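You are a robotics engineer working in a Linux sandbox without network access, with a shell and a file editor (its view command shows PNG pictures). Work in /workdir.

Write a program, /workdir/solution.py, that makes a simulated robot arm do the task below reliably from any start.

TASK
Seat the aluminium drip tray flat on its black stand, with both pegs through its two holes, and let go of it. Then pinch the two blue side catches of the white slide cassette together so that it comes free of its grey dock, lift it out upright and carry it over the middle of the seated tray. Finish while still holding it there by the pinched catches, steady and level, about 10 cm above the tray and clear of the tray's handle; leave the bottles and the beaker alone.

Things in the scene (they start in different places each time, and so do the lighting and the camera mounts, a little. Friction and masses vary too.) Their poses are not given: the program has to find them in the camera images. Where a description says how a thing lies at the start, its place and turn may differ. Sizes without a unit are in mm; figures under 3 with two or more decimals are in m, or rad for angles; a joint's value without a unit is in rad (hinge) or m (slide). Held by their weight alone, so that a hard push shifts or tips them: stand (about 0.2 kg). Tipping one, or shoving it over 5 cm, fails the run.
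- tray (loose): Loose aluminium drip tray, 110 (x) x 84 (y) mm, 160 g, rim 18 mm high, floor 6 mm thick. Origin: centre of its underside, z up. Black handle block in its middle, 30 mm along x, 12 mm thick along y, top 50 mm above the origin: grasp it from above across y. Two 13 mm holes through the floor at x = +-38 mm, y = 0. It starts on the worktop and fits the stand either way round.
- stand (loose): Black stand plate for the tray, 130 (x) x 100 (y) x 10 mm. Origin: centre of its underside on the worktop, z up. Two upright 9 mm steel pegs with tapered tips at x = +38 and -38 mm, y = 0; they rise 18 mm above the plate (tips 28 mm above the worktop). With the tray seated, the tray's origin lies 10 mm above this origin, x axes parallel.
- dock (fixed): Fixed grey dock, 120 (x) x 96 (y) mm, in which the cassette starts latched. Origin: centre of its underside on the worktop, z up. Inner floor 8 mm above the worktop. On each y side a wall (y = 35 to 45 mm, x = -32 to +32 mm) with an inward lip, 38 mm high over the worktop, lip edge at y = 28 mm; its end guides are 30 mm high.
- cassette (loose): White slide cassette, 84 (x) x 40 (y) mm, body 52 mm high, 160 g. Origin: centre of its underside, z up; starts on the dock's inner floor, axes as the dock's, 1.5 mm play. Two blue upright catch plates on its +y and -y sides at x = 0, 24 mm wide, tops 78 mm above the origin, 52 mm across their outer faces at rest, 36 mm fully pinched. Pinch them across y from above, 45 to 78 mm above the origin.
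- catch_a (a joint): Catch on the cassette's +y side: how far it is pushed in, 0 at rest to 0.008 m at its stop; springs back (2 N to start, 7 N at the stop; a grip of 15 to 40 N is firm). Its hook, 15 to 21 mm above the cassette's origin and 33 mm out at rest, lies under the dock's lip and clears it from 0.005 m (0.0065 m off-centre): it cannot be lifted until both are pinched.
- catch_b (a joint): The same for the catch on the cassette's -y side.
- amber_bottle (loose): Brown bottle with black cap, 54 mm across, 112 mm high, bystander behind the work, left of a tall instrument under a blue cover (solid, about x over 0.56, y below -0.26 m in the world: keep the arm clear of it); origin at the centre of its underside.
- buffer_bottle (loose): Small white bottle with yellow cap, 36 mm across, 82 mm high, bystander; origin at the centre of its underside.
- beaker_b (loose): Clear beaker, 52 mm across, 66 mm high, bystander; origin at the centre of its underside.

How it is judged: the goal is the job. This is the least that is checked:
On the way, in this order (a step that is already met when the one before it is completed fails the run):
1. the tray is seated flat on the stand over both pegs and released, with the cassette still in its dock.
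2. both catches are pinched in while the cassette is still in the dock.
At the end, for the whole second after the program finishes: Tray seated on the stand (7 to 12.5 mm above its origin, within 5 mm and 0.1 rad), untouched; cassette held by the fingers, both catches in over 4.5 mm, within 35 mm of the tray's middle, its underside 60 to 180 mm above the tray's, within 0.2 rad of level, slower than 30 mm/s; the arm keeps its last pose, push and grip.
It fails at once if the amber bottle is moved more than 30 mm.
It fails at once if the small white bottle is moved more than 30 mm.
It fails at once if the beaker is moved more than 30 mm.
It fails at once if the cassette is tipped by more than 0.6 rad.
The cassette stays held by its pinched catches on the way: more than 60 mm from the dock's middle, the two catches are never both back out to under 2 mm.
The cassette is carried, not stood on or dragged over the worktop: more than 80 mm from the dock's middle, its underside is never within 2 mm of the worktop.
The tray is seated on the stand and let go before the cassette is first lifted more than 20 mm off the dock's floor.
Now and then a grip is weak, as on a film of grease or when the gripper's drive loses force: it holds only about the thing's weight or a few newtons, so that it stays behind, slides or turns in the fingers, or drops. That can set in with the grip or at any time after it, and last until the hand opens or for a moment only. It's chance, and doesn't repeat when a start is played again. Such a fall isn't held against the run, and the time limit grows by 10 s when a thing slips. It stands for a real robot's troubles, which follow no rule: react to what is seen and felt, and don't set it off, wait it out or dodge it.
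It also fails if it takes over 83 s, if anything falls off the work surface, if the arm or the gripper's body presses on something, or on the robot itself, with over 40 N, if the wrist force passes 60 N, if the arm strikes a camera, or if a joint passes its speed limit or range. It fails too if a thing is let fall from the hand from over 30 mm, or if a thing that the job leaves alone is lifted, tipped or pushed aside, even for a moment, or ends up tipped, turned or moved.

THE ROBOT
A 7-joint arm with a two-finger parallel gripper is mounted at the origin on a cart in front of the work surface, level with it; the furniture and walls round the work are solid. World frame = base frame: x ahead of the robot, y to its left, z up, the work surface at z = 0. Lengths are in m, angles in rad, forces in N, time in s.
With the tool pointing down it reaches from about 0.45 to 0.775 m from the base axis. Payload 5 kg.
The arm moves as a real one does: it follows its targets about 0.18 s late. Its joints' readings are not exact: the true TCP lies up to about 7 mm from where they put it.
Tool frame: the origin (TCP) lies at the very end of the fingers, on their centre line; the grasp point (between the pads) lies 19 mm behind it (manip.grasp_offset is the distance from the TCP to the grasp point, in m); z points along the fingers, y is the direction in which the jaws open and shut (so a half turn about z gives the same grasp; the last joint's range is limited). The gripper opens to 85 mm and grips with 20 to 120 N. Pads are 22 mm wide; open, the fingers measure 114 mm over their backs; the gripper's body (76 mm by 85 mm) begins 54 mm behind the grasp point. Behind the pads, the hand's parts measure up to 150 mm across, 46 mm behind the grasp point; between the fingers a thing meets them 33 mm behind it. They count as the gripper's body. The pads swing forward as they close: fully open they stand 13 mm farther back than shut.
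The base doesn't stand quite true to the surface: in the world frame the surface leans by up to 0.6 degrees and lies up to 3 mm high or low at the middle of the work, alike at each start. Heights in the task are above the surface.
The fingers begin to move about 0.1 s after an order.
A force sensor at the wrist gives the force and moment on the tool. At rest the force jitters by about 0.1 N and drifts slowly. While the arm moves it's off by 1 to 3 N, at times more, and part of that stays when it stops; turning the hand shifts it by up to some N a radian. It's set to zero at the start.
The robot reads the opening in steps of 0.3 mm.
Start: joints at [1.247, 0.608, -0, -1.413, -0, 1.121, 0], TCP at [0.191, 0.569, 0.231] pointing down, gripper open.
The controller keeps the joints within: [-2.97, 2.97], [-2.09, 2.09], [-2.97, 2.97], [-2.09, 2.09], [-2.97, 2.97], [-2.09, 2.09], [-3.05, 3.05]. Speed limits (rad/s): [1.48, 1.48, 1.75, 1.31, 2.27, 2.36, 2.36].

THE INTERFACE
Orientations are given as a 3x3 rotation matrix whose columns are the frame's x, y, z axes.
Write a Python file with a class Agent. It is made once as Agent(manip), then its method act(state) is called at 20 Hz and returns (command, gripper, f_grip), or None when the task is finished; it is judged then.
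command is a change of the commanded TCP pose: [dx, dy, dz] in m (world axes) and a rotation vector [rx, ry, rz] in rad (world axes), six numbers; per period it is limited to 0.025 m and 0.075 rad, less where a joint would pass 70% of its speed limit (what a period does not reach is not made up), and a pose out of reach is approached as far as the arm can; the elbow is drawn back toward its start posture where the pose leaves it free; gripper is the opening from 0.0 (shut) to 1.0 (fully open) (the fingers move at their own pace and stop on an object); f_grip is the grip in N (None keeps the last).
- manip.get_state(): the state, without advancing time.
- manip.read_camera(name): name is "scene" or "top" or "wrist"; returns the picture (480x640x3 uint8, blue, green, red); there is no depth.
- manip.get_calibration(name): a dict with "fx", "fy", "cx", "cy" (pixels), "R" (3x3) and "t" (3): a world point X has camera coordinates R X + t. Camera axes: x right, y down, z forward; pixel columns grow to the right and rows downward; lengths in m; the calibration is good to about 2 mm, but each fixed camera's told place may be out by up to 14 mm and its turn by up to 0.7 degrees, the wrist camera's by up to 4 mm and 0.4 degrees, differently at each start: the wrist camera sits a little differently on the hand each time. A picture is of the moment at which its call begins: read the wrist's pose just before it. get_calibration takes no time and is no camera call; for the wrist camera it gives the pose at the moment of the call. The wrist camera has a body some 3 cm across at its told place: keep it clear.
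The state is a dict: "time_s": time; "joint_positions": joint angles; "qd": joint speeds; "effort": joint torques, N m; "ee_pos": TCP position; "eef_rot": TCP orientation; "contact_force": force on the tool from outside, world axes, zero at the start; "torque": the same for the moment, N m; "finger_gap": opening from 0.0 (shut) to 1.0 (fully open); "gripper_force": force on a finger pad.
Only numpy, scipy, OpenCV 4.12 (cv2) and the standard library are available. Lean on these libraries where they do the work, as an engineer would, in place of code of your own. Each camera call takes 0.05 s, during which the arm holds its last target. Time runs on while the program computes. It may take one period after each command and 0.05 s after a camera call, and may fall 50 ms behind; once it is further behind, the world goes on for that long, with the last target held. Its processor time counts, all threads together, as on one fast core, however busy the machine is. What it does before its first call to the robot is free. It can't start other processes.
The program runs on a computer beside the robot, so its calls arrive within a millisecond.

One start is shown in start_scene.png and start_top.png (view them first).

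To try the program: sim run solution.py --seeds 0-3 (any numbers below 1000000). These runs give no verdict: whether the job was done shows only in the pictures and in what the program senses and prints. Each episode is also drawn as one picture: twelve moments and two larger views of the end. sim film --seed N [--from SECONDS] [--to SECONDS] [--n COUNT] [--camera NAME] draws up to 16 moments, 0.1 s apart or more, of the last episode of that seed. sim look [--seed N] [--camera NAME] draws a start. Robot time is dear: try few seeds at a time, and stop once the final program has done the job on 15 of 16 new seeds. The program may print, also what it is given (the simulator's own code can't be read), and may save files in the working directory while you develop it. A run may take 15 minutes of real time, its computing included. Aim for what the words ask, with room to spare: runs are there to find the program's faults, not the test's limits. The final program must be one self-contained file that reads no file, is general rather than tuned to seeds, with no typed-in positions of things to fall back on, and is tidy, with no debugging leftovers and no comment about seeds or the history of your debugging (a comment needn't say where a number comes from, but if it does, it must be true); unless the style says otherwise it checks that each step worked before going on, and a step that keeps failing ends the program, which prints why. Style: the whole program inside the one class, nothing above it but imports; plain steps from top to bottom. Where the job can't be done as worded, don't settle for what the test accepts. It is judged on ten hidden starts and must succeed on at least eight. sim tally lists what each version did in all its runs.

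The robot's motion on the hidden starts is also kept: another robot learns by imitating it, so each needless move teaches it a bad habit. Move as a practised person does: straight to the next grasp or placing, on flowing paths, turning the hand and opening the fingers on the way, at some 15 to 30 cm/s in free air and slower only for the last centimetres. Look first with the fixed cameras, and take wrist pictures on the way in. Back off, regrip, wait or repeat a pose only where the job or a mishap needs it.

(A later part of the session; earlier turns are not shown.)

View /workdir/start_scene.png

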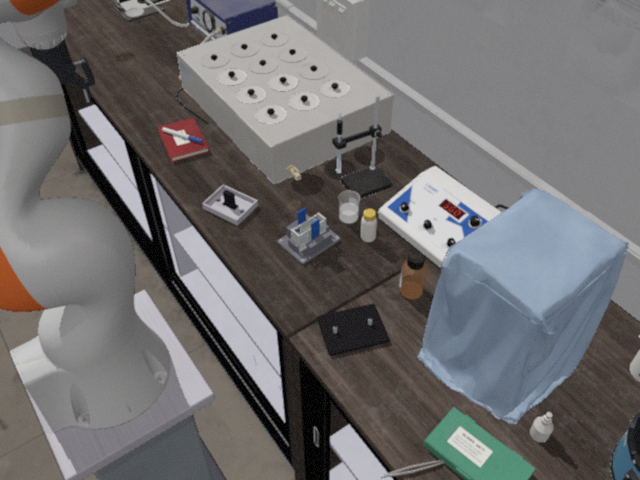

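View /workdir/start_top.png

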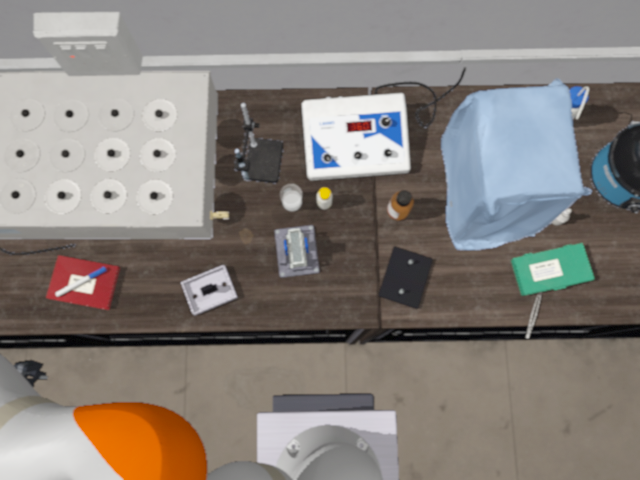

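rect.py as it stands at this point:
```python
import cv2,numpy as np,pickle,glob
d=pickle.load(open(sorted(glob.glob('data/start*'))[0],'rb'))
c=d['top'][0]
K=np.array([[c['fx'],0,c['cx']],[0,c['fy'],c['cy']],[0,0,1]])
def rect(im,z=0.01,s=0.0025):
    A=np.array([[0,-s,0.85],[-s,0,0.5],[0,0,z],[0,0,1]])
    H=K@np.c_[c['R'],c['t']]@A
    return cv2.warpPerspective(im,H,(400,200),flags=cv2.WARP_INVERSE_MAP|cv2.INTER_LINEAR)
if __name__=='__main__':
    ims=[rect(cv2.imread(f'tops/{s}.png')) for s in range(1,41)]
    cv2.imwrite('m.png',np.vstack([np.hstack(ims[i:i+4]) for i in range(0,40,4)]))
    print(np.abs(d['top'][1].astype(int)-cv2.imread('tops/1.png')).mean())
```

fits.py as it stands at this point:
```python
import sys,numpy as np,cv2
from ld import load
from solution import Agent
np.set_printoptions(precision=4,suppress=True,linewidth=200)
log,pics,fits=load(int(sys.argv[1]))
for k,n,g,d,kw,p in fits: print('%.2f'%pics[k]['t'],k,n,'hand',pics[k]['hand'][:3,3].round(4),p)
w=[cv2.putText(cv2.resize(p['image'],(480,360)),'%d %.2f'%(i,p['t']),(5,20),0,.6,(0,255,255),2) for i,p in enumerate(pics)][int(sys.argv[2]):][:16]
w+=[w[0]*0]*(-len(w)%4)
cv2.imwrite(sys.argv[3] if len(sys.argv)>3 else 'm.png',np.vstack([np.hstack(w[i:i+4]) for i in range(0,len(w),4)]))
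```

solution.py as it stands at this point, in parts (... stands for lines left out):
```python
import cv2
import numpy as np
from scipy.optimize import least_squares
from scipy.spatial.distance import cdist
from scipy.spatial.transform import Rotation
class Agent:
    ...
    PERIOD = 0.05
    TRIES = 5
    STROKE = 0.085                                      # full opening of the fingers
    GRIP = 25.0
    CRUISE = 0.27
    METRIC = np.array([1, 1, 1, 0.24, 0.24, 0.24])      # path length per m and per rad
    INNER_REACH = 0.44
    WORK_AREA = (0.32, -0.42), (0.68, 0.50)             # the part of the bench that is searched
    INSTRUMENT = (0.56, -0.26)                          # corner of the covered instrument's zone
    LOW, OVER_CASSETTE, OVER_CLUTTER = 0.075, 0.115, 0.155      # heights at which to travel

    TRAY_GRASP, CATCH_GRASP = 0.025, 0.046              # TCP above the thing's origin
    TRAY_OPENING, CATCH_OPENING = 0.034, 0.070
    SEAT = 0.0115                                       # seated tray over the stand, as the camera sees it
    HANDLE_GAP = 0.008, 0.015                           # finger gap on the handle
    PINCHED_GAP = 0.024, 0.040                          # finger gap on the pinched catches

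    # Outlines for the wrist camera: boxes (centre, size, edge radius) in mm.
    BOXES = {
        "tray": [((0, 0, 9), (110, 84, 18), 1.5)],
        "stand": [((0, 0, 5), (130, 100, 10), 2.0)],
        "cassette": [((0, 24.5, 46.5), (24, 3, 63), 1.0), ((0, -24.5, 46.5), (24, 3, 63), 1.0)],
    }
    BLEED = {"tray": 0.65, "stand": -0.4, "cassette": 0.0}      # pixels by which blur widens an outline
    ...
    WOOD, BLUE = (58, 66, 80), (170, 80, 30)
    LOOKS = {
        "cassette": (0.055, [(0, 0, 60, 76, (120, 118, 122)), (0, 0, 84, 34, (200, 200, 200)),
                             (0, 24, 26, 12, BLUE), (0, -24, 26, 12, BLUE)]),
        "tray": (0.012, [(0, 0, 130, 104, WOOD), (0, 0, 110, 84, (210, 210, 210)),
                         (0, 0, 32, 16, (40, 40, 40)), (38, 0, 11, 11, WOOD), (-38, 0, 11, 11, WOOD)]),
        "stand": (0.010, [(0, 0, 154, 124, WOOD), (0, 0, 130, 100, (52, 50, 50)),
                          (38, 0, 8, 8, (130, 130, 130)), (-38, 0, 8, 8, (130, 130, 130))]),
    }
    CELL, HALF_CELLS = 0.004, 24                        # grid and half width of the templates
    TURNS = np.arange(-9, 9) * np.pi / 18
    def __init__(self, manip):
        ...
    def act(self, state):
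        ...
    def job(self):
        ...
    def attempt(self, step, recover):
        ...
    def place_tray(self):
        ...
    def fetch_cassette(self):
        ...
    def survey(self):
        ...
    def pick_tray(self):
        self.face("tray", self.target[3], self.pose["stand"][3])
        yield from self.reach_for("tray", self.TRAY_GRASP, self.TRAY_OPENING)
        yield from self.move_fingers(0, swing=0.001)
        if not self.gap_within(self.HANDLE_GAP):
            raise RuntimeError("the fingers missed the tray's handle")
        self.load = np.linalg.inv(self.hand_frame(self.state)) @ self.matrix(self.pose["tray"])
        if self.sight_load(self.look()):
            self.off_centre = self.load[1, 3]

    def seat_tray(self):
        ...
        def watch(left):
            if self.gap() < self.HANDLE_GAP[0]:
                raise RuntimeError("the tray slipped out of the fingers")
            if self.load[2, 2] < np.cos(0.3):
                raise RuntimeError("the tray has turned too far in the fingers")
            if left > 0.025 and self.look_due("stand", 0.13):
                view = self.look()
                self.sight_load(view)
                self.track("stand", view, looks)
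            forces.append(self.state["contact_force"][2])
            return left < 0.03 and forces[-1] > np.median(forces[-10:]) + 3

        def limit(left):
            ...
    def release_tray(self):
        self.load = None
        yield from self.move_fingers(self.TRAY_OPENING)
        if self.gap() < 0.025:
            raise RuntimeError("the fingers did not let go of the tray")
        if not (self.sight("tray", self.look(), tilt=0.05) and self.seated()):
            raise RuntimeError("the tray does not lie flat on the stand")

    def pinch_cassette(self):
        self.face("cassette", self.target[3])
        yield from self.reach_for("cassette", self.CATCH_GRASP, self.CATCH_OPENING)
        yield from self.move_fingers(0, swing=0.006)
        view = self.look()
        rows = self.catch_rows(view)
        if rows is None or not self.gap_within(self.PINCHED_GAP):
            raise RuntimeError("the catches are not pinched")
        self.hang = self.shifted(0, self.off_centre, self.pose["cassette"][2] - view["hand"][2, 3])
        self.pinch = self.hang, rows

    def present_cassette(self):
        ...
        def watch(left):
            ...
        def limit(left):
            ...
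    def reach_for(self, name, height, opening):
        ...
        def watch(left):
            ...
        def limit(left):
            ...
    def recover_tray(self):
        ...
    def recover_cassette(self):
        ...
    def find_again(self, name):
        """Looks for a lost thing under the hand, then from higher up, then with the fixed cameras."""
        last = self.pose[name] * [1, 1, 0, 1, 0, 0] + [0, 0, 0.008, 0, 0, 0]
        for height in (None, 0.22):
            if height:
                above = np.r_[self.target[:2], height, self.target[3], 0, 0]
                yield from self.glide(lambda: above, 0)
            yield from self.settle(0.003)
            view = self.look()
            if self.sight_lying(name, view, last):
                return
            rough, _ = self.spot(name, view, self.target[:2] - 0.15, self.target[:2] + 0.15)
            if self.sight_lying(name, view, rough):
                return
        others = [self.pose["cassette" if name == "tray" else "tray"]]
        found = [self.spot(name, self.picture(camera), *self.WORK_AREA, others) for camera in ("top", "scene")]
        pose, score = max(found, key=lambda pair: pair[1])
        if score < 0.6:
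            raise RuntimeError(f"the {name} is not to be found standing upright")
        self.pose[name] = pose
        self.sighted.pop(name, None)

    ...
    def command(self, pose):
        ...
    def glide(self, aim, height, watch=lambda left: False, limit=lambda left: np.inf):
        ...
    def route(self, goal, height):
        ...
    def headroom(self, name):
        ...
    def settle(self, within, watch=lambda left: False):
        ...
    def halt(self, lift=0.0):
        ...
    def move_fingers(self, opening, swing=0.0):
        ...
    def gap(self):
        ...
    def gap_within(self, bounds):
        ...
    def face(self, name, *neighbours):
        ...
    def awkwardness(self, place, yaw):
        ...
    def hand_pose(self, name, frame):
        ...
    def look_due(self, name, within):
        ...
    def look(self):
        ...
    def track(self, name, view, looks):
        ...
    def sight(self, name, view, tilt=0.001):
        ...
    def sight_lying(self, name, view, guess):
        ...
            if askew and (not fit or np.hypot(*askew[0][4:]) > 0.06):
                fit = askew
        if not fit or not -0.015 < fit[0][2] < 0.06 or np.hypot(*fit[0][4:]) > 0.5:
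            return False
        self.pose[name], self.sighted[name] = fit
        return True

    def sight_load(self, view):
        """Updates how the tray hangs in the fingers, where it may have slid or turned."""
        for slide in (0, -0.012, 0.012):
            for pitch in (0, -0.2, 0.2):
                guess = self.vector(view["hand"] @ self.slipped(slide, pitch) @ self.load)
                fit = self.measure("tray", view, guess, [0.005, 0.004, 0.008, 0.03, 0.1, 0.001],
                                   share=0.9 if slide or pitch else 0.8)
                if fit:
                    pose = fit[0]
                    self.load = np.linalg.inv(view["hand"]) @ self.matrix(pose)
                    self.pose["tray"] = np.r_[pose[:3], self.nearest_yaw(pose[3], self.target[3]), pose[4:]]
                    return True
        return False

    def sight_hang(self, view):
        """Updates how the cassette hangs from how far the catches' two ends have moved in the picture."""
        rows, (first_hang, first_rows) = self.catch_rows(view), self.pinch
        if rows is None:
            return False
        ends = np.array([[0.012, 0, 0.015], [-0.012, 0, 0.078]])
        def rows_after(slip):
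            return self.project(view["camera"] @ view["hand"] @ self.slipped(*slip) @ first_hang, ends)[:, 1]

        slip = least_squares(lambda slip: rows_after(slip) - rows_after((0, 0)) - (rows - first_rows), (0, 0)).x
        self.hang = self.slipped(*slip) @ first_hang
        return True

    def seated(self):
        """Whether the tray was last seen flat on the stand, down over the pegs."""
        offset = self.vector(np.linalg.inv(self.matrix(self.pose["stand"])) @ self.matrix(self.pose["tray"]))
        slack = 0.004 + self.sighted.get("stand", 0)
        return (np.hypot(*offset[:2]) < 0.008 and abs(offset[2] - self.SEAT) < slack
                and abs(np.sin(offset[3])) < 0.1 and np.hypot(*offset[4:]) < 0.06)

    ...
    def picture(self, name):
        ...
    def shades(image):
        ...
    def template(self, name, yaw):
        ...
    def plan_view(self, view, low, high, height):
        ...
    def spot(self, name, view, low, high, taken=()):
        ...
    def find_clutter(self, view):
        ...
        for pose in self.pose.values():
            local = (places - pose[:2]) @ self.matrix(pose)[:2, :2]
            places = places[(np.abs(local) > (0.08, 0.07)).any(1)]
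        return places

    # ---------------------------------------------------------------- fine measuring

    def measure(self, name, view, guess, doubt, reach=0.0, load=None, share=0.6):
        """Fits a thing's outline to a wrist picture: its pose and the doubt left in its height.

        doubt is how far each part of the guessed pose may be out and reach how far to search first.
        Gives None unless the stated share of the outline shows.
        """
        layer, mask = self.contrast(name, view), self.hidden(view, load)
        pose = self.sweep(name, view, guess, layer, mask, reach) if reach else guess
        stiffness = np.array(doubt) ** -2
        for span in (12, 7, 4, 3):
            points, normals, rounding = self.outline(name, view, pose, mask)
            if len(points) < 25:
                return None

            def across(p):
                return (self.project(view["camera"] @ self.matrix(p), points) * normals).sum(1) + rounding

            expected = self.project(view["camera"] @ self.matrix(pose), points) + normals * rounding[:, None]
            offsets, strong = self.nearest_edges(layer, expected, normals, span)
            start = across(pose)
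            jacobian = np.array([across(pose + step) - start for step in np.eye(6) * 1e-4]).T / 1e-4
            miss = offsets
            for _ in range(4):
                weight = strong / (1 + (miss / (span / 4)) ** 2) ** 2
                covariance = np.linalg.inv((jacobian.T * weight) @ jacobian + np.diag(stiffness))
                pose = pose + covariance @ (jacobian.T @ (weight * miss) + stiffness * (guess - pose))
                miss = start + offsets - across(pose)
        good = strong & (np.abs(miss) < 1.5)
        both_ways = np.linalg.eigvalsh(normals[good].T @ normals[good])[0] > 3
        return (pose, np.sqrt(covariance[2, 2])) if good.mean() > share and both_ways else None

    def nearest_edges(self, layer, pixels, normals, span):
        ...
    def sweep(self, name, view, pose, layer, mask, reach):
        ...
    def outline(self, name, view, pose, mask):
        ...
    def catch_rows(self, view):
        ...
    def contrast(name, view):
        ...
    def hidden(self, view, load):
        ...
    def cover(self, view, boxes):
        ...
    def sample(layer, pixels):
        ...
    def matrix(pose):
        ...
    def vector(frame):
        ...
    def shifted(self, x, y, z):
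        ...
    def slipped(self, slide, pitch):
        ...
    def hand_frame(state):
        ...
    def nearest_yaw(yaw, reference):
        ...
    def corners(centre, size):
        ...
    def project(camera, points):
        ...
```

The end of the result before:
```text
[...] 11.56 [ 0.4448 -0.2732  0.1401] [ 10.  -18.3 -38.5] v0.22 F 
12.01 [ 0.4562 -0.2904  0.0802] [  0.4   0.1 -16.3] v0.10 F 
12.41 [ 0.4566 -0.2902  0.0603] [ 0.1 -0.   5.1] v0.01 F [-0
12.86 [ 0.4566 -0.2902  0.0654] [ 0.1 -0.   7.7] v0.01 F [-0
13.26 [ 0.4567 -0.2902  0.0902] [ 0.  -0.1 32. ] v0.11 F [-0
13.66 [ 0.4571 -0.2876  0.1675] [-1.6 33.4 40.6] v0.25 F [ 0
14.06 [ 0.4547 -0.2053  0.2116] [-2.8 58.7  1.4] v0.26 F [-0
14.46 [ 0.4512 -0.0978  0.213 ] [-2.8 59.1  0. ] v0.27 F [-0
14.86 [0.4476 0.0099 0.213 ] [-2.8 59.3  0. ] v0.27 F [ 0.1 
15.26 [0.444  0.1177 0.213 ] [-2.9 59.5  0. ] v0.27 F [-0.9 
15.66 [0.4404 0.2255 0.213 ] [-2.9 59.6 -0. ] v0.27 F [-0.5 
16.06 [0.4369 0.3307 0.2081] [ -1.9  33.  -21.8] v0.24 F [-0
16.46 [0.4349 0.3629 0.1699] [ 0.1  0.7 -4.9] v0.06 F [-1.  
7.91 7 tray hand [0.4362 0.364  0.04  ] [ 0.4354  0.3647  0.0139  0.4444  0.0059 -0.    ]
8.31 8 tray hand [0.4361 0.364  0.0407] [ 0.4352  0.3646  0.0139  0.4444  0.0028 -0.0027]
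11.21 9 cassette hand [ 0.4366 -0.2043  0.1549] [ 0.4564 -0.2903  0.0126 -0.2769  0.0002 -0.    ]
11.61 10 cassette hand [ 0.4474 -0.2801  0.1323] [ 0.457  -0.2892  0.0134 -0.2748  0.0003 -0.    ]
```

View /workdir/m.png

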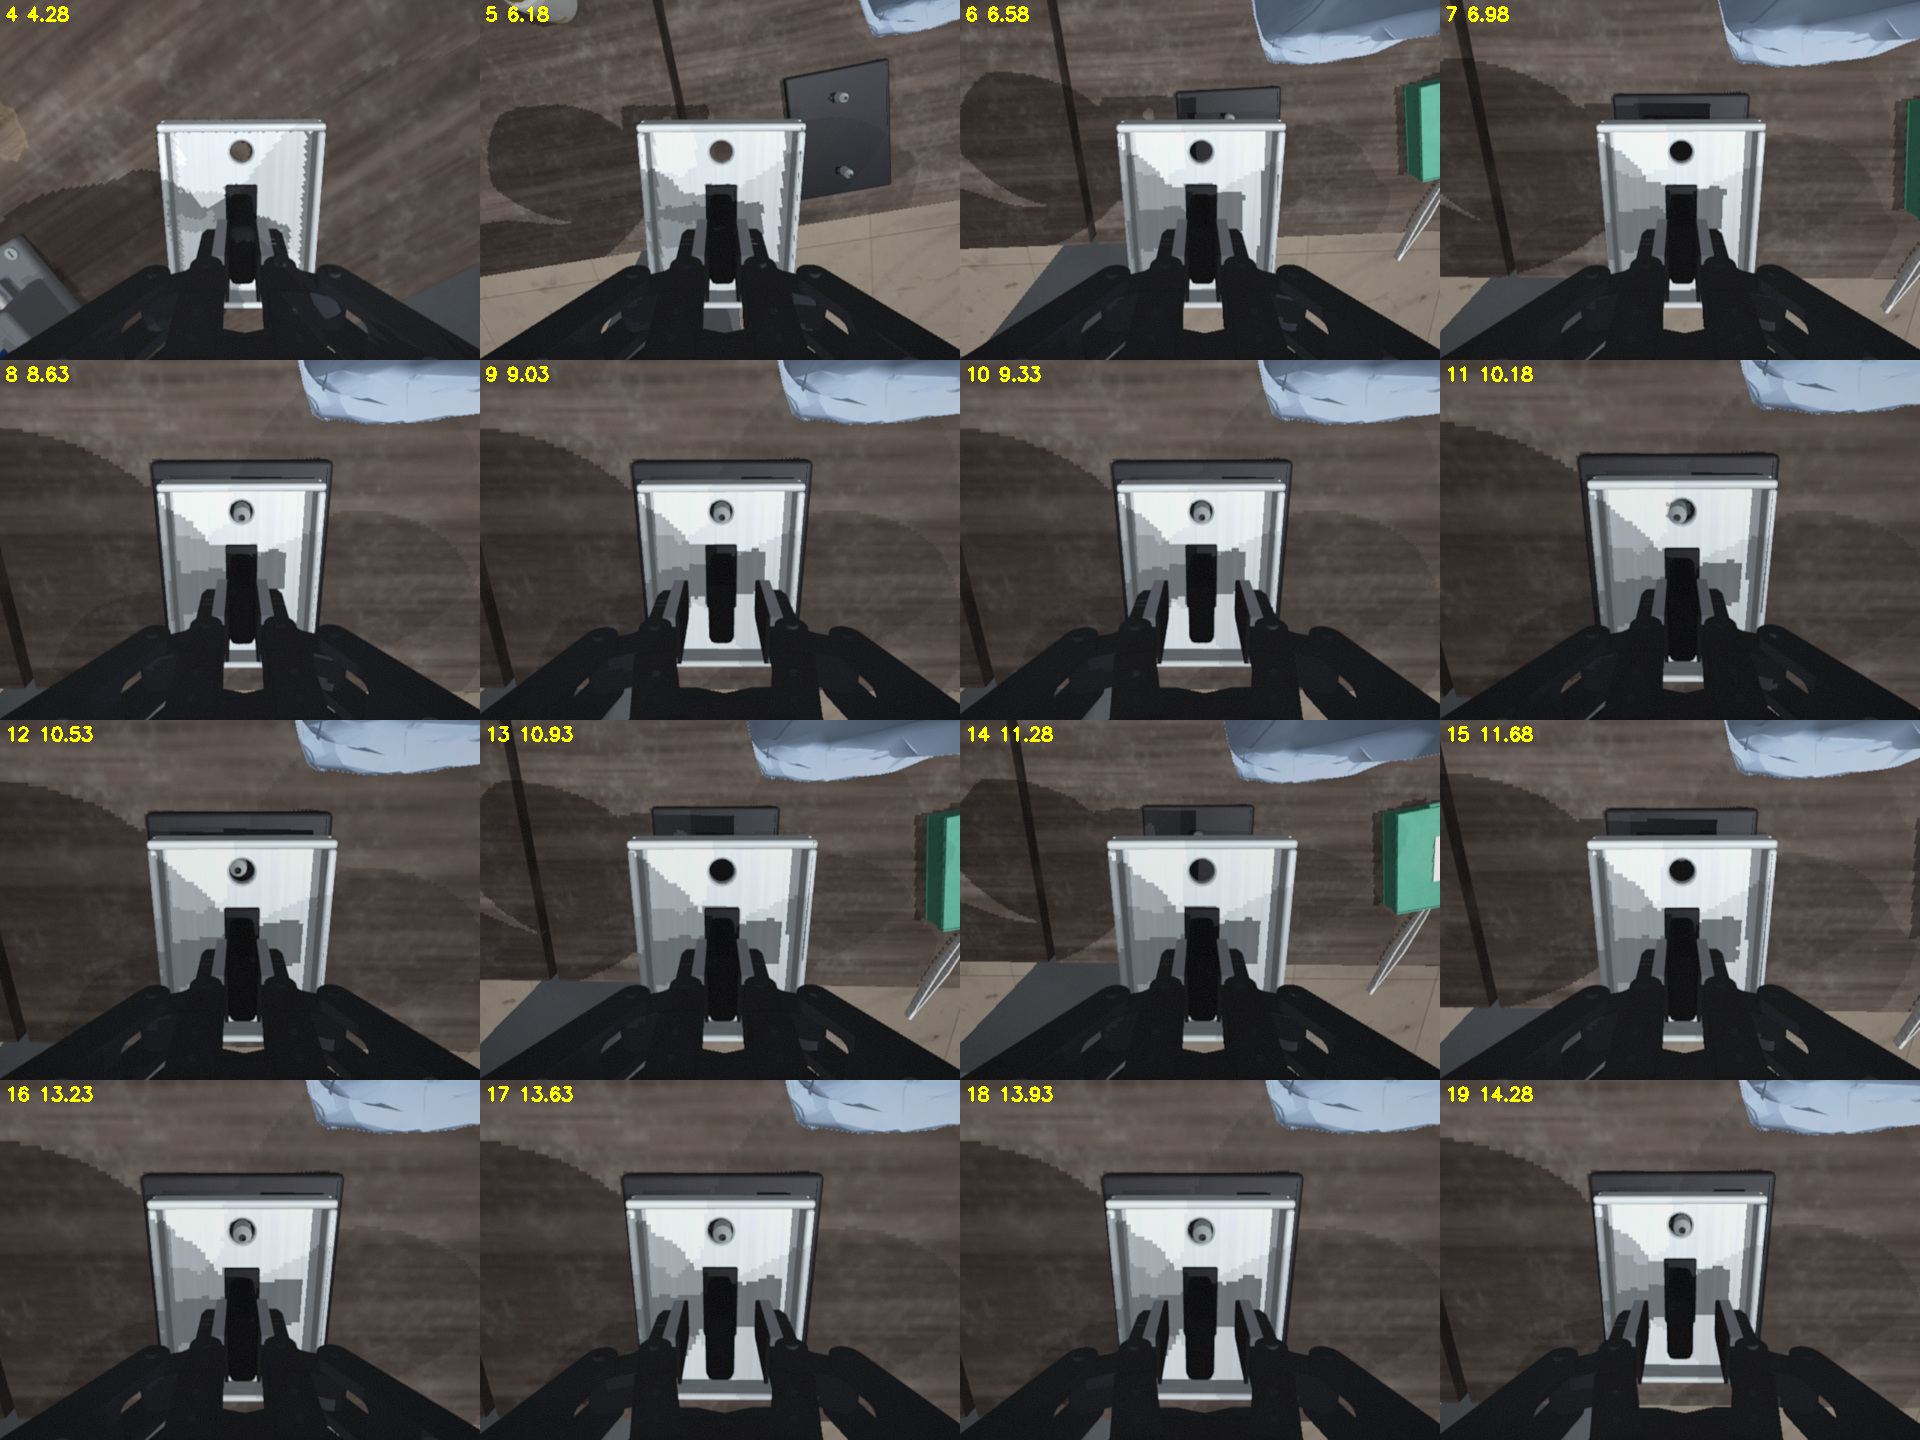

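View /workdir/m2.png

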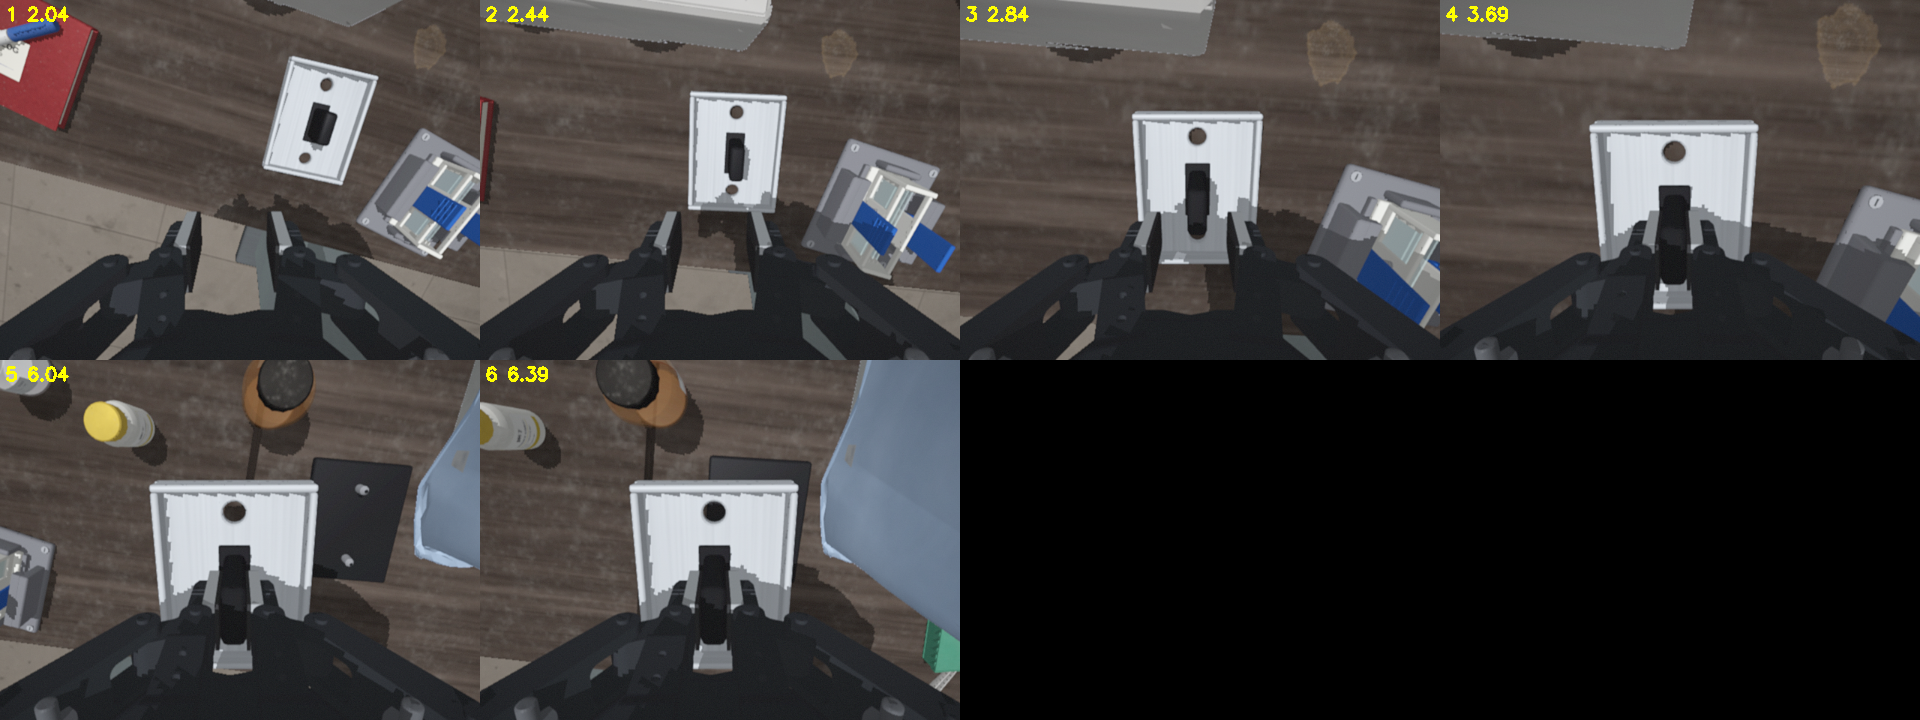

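```bash
cd /workdir; cat > t9.py <<'E'
import cv2,numpy as np
from solution import Agent
from rect import c,d
class M:
    get_state=lambda s:d['state']; get_calibration=lambda s,n:c; read_camera=lambda s,n:s.im
m=M(); A=Agent(m); R=[]
for s in range(1,241):
    m.im=cv2.imread(f'tops/{s}.png'); A.pose={}; v=A.picture('top')
    for k in A.LOOKS: A.pose[k],x=A.spot(k,v,*A.WORK_AREA,A.pose.values())
    low=np.array((0.4,-0.45)); l,b=cv2.split(A.plan_view(v,low,(0.7,-0.15),0))
    o=cv2.morphologyEx((b>0.6).astype(np.uint8),cv2.MORPH_OPEN,np.ones((7,7))); n,lab,st,_=cv2.connectedComponentsWithStats(o)
    P=np.argwhere(lab.T==1+st[1:,4].argmax())*A.CELL+low
    A.face('stand'); A.face('tray',1.25,A.pose['stand'][3])
    for k,p in A.pose.items():
        L=(P-p[:2])@A.matrix(p)[:2,:2]
        side=np.linalg.norm(np.maximum(np.abs(L)-(0.019,0.068),0),axis=1).min(); D=np.linalg.norm(P-p[:2],axis=1); 
        R.append((round(side,3),round(D.min(),3),s,k,(P[D.argmin()]-p[:2]).round(3),round(p[3],2)))
for r in sorted(R,key=lambda r:r[:3])[:14]: print(*r)
print()
for r in sorted(R,key=lambda r:r[1])[:14]: print(*r)
E
python3 t9.py
```

```text
0.0 0.066 189 tray [ 0.032 -0.058] 0.7
0.001 0.07 57 stand [ 0.024 -0.066] 0.17
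0.006 0.074 102 stand [ 0.008 -0.074] -3.14
0.007 0.077 85 tray [ 0.064 -0.042] 1.22
0.008 0.079 105 tray [ 0.064 -0.046] 0.7
0.01 0.079 40 tray [ 0.028 -0.074] 0.17
0.017 0.086 146 stand [ 0.036 -0.078] 0.35
0.019 0.089 186 tray [ 0.024 -0.086] 0.17
0.02 0.088 208 stand [ 0.032 -0.082] 0.35
0.021 0.075 39 tray [ 0.048 -0.058] 1.4
0.022 0.09 101 cassette [ 0.008 -0.09 ] 0.17
0.023 0.084 127 cassette [ 0.064 -0.054] 0.35
0.027 0.09 92 tray [ 0.044 -0.078] 0.0
0.028 0.097 231 tray [ 0.024 -0.094] 0.35

0.042 0.064 71 stand [ 0.052 -0.038] -0.35
0.0 0.066 189 tray [ 0.032 -0.058] 0.7
0.001 0.07 57 stand [ 0.024 -0.066] 0.17
0.006 0.074 102 stand [ 0.008 -0.074] -3.14
0.021 0.075 39 tray [ 0.048 -0.058] 1.4
0.007 0.077 85 tray [ 0.064 -0.042] 1.22
0.042 0.077 178 stand [ 0.072 -0.026] 0.17
0.01 0.079 40 tray [ 0.028 -0.074] 0.17
0.008 0.079 105 tray [ 0.064 -0.046] 0.7
0.059 0.08 232 cassette [ 0.068 -0.042] -0.35
0.035 0.082 147 stand [ 0.076 -0.03 ] 0.35
0.061 0.084 65 cassette [0.084 0.002] -0.17
0.023 0.084 127 cassette [ 0.064 -0.054] 0.35
0.065 0.085 3 stand [ 0.076 -0.038] -0.35
```

```bash
cd /workdir; python3 - <<'E'
import re
s=open('solution.py').read()
def rep(a,b,n=1):
    global s
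    assert s.count(a)==n,(a,s.count(a))
    s=s.replace(a,b)
def method(name,new):
    global s
    i=s.index('    def %s('%name); j=min(x for x in (s.find('\n    def ',i),s.find('\n    # ---',i),s.find('\n    @static',i)) if x>0)
    s=s[:i]+new+s[j:]
rep('TRAY_OPENING, CATCH_OPENING = 0.034','TRAY_OPENING, CATCH_OPENING = 0.030')
rep('''        self.load = np.linalg.inv(self.hand_frame(self.state)) @ self.matrix(self.pose["tray"])
        if self.sight_load(self.look()):
            self.off_centre = self.load[1, 3]
''','''        view = self.look()
        if not self.sight("tray", view, reach=0.006):
            raise RuntimeError("the tray does not show in the fingers")
        self.load = np.linalg.inv(view["hand"]) @ self.matrix(self.pose["tray"])
        self.off_centre = (self.load @ (0, 0, self.TRAY_GRASP, 1))[1]
''')
rep('self.sight("tray", self.look(), tilt=0.05)','self.sight("tray", self.look())')
rep('self.gap() < 0.025','self.gap() < 0.022')
method('sight','''    def sight(self, name, view, reach=0.0):
        """Updates a resting thing's pose from a wrist picture; False if it does not show."""
        doubt = [0.004, 0.004, 0.004, 0.03, 0.001, 0.001]
        if name not in self.sighted:
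            doubt, reach = [0.03, 0.03, 0.008, 0.2, 0.001, 0.001], 0.036
        pose, height_doubt, share = self.measure(name, view, self.pose[name], doubt, reach, self.load)
        if share > 0.6:
            self.pose[name], self.sighted[name] = pose, height_doubt
        return share > 0.6
''')
method('sight_lying','''    def sight_lying(self, name, view, guesses):
        """Measures a thing that has slipped; it may rest on something, the tray even askew."""
        fits = []
        for guess in guesses:
            for height in (0.003, 0.02):
                level = np.r_[guess[:2], height, self.nearest_yaw(guess[3], self.target[3]), 0, 0]
                fit = self.measure(name, view, level, [0.03, 0.03, 0.02, 0.2, 0.001, 0.001], reach=0.036)
                fits.append(fit)
                if name == "tray":
                    pose, height_doubt, share = self.measure(name, view, fit[0], [0.03, 0.03, 0.02, 0.2, 0.2, 0.2])
                    if 0.05 < np.hypot(*pose[4:]) < 0.5:
                        fits.append((pose, height_doubt, share - 0.05))
        pose, height_doubt, share = max(fits, key=lambda fit: fit[2] * (-0.012 < fit[0][2] < 0.06))
        found = share > 0.75 and -0.012 < pose[2] < 0.06
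        if found:
            self.pose[name], self.sighted[name] = pose, height_doubt
        return found
''')
method('sight_load','''    def sight_load(self, view):
        """Updates how the tray hangs in the fingers, where it may have slid or turned."""
        for slide in (0, -0.012, 0.012):
            for pitch in (0, -0.2, 0.2):
                guess = self.vector(view["hand"] @ self.slipped(slide, pitch) @ self.load)
                guess[3] = self.nearest_yaw(guess[3], self.target[3])
                pose, _, share = self.measure("tray", view, guess, [0.005, 0.002, 0.008, 0.01, 0.1, 0.001])
                if share > (0.9 if slide or pitch else 0.8):
                    seen = np.linalg.inv(view["hand"]) @ self.matrix(pose)
                    if (np.abs(self.vector(seen) - self.vector(self.load)) > [0.001] * 3 + [0.025] * 3).any():
                        self.load = seen
                    self.pose["tray"] = pose
                    return True
        return False
''')
rep('''        last = self.pose[name] * [1, 1, 0, 1, 0, 0] + [0, 0, 0.008, 0, 0, 0]
        for height in (None, 0.22):
            if height:
                above = np.r_[self.target[:2], height, self.target[3], 0, 0]
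                yield from self.glide(lambda: above, 0)
            yield from self.settle(0.003)
            view = self.look()
            if self.sight_lying(name, view, last):
                return
            rough, _ = self.spot(name, view, self.target[:2] - 0.15, self.target[:2] + 0.15)
            if self.sight_lying(name, view, rough):
                return
''','''        for height in (0.135, 0.23):
            above = np.r_[self.target[:2], max(height, self.target[2]), self.target[3], 0, 0]
            yield from self.glide(lambda: above, 0)
            yield from self.settle(0.01)
            view = self.look()
            rough, _ = self.spot(name, view, above[:2] - 0.15, above[:2] + 0.15)
            if self.sight_lying(name, view, [self.pose[name], rough]):
                return
''')
rep('''    def measure(self, name, view, guess, doubt, reach=0.0, load=None, share=0.6):
        """Fits a thing's outline to a wrist picture: its pose and the doubt left in its height.

        doubt is how far each part of the guessed pose may be out and reach how far to search first.
        Gives None unless the stated share of the outline shows.
''','''    def measure(self, name, view, guess, doubt, reach=0.0, load=None):
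        """Fits a thing's outline to a wrist picture.

        doubt is how far each part of the guessed pose may be out and reach how far to search first.
        Gives the pose, the doubt left in its height and the share of the outline that was found.
''')
rep('''            if len(points) < 25:
                return None
''','''            if len(points) < 25:
                return guess, doubt[2], 0.0
''')
rep('return (pose, np.sqrt(covariance[2, 2])) if good.mean() > share and both_ways else None','return pose, np.sqrt(covariance[2, 2]), good.mean() * both_ways')
open('solution.py','w').write(s)
s=open('mkdev.py').read()
i=s.index('    def measure'); j=s.index('    def seated')
s=s[:i]+'''    def measure(s,name,view,guess,doubt,*a,**k):
        r=super().measure(name,view,guess,doubt,*a,**k)
        s.fits.append((len(s.pics)-1,name,guess.copy(),doubt,(a,k),np.r_[r[0],r[1],r[2]]))
        return r
'''+s[j:]
open('mkdev.py','w').write(s)
E
python3 mkdev.py; for s in 130 189 57 85 40; do sim run dev.py --seeds $s; python3 fits.py -1 0 | awk 'NR==3'; done
```

```text
seed 130: ran (17.81 s, 0.21 s of it while the program computed)
  peaks (forces smoothed over 0.04 s; joint_speed as a share of its limit): {'wrist_N': 4.32, 'joint_speed': 0.42}
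  printed:
    seat [-0.0001  0.0001  0.0119 -0.0001  0.0144 -0.0001] 0.0008915419251640759
    hang True [ 0.     -0.0033 -0.0512  0.      0.      0.    ] gap 32.1 over tray [-0.0001  0.0002  0.1009]
    Done: the tray is seated and the cassette is held over it.
seed 130 drawn, picture: /workdir/pics/film_19_130.png
1 run
3.46 3 tray hand [0.4539 0.1067 0.0664] [ 0.4539  0.1059  0.0019 -0.5862 -0.0001  0.      0.0003  1.    ]
seed 189: stopped at 4.03 s: the arm or the gripper's body pressed on something with over 40 N (gripper body on fine_scale_c0) (4.03 s, 0.25 s of it while the program computed)
  peaks (forces smoothed over 0.04 s; joint_speed as a share of its limit): {'wrist_N': 57.04, 'joint_speed': 0.47}
seed 189 drawn, picture: /workdir/pics/film_20_189.png
1 run
seed 57: stopped at 6.60 s: the arm or the gripper's body pressed on something with over 40 N (gripper body on fine_scale_c0) (6.6 s, 0.22 s of it while the program computed)
  peaks (forces smoothed over 0.04 s; joint_speed as a share of its limit): {'wrist_N': 49.49, 'joint_speed': 0.4}
seed 57 drawn, picture: /workdir/pics/film_21_57.png
1 run
3.92 3 tray hand [ 0.479  -0.0302  0.0694] [ 0.4794 -0.0316  0.0064 -0.5766 -0.      0.0001  0.0003  1.    ]
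seed 85: ran (16.21 s, 0.21 s of it while the program computed)
  peaks (forces smoothed over 0.04 s; joint_speed as a share of its limit): {'wrist_N': 3.86, 'joint_speed': 0.5}
  printed:
    seat [-0.0002  0.0001  0.0122 -0.0009  0.0005 -0.    ] 0.0007540556296679523
    hang True [-0.0007 -0.0001 -0.0511  0.      0.0104  0.    ] gap 32.4 over tray [-0.001   0.0007  0.0999]
    Done: the tray is seated and the cassette is held over it.
seed 85 drawn, picture: /workdir/pics/film_22_85.png
1 run
4.46 3 tray hand [ 0.4672 -0.2889  0.0687] [ 0.4673 -0.2876  0.0021  1.2031 -0.     -0.      0.0003  1.    ]
seed 40: stopped at 6.52 s: the arm or the gripper's body pressed on something with over 40 N (arm wrist2 on fine_scale_c0) (6.52 s, 0.24 s of it while the program computed)
  peaks (forces smoothed over 0.04 s; joint_speed as a share of its limit): {'wrist_N': 2.13, 'joint_speed': 0.38}
seed 40 drawn, picture: /workdir/pics/film_23_40.png
1 run
5.84 3 tray hand [ 0.5084 -0.252   0.117 ] [ 0.5102 -0.2534  0.0021 -2.9008  0.0001  0.      0.0003  1.    ]
```

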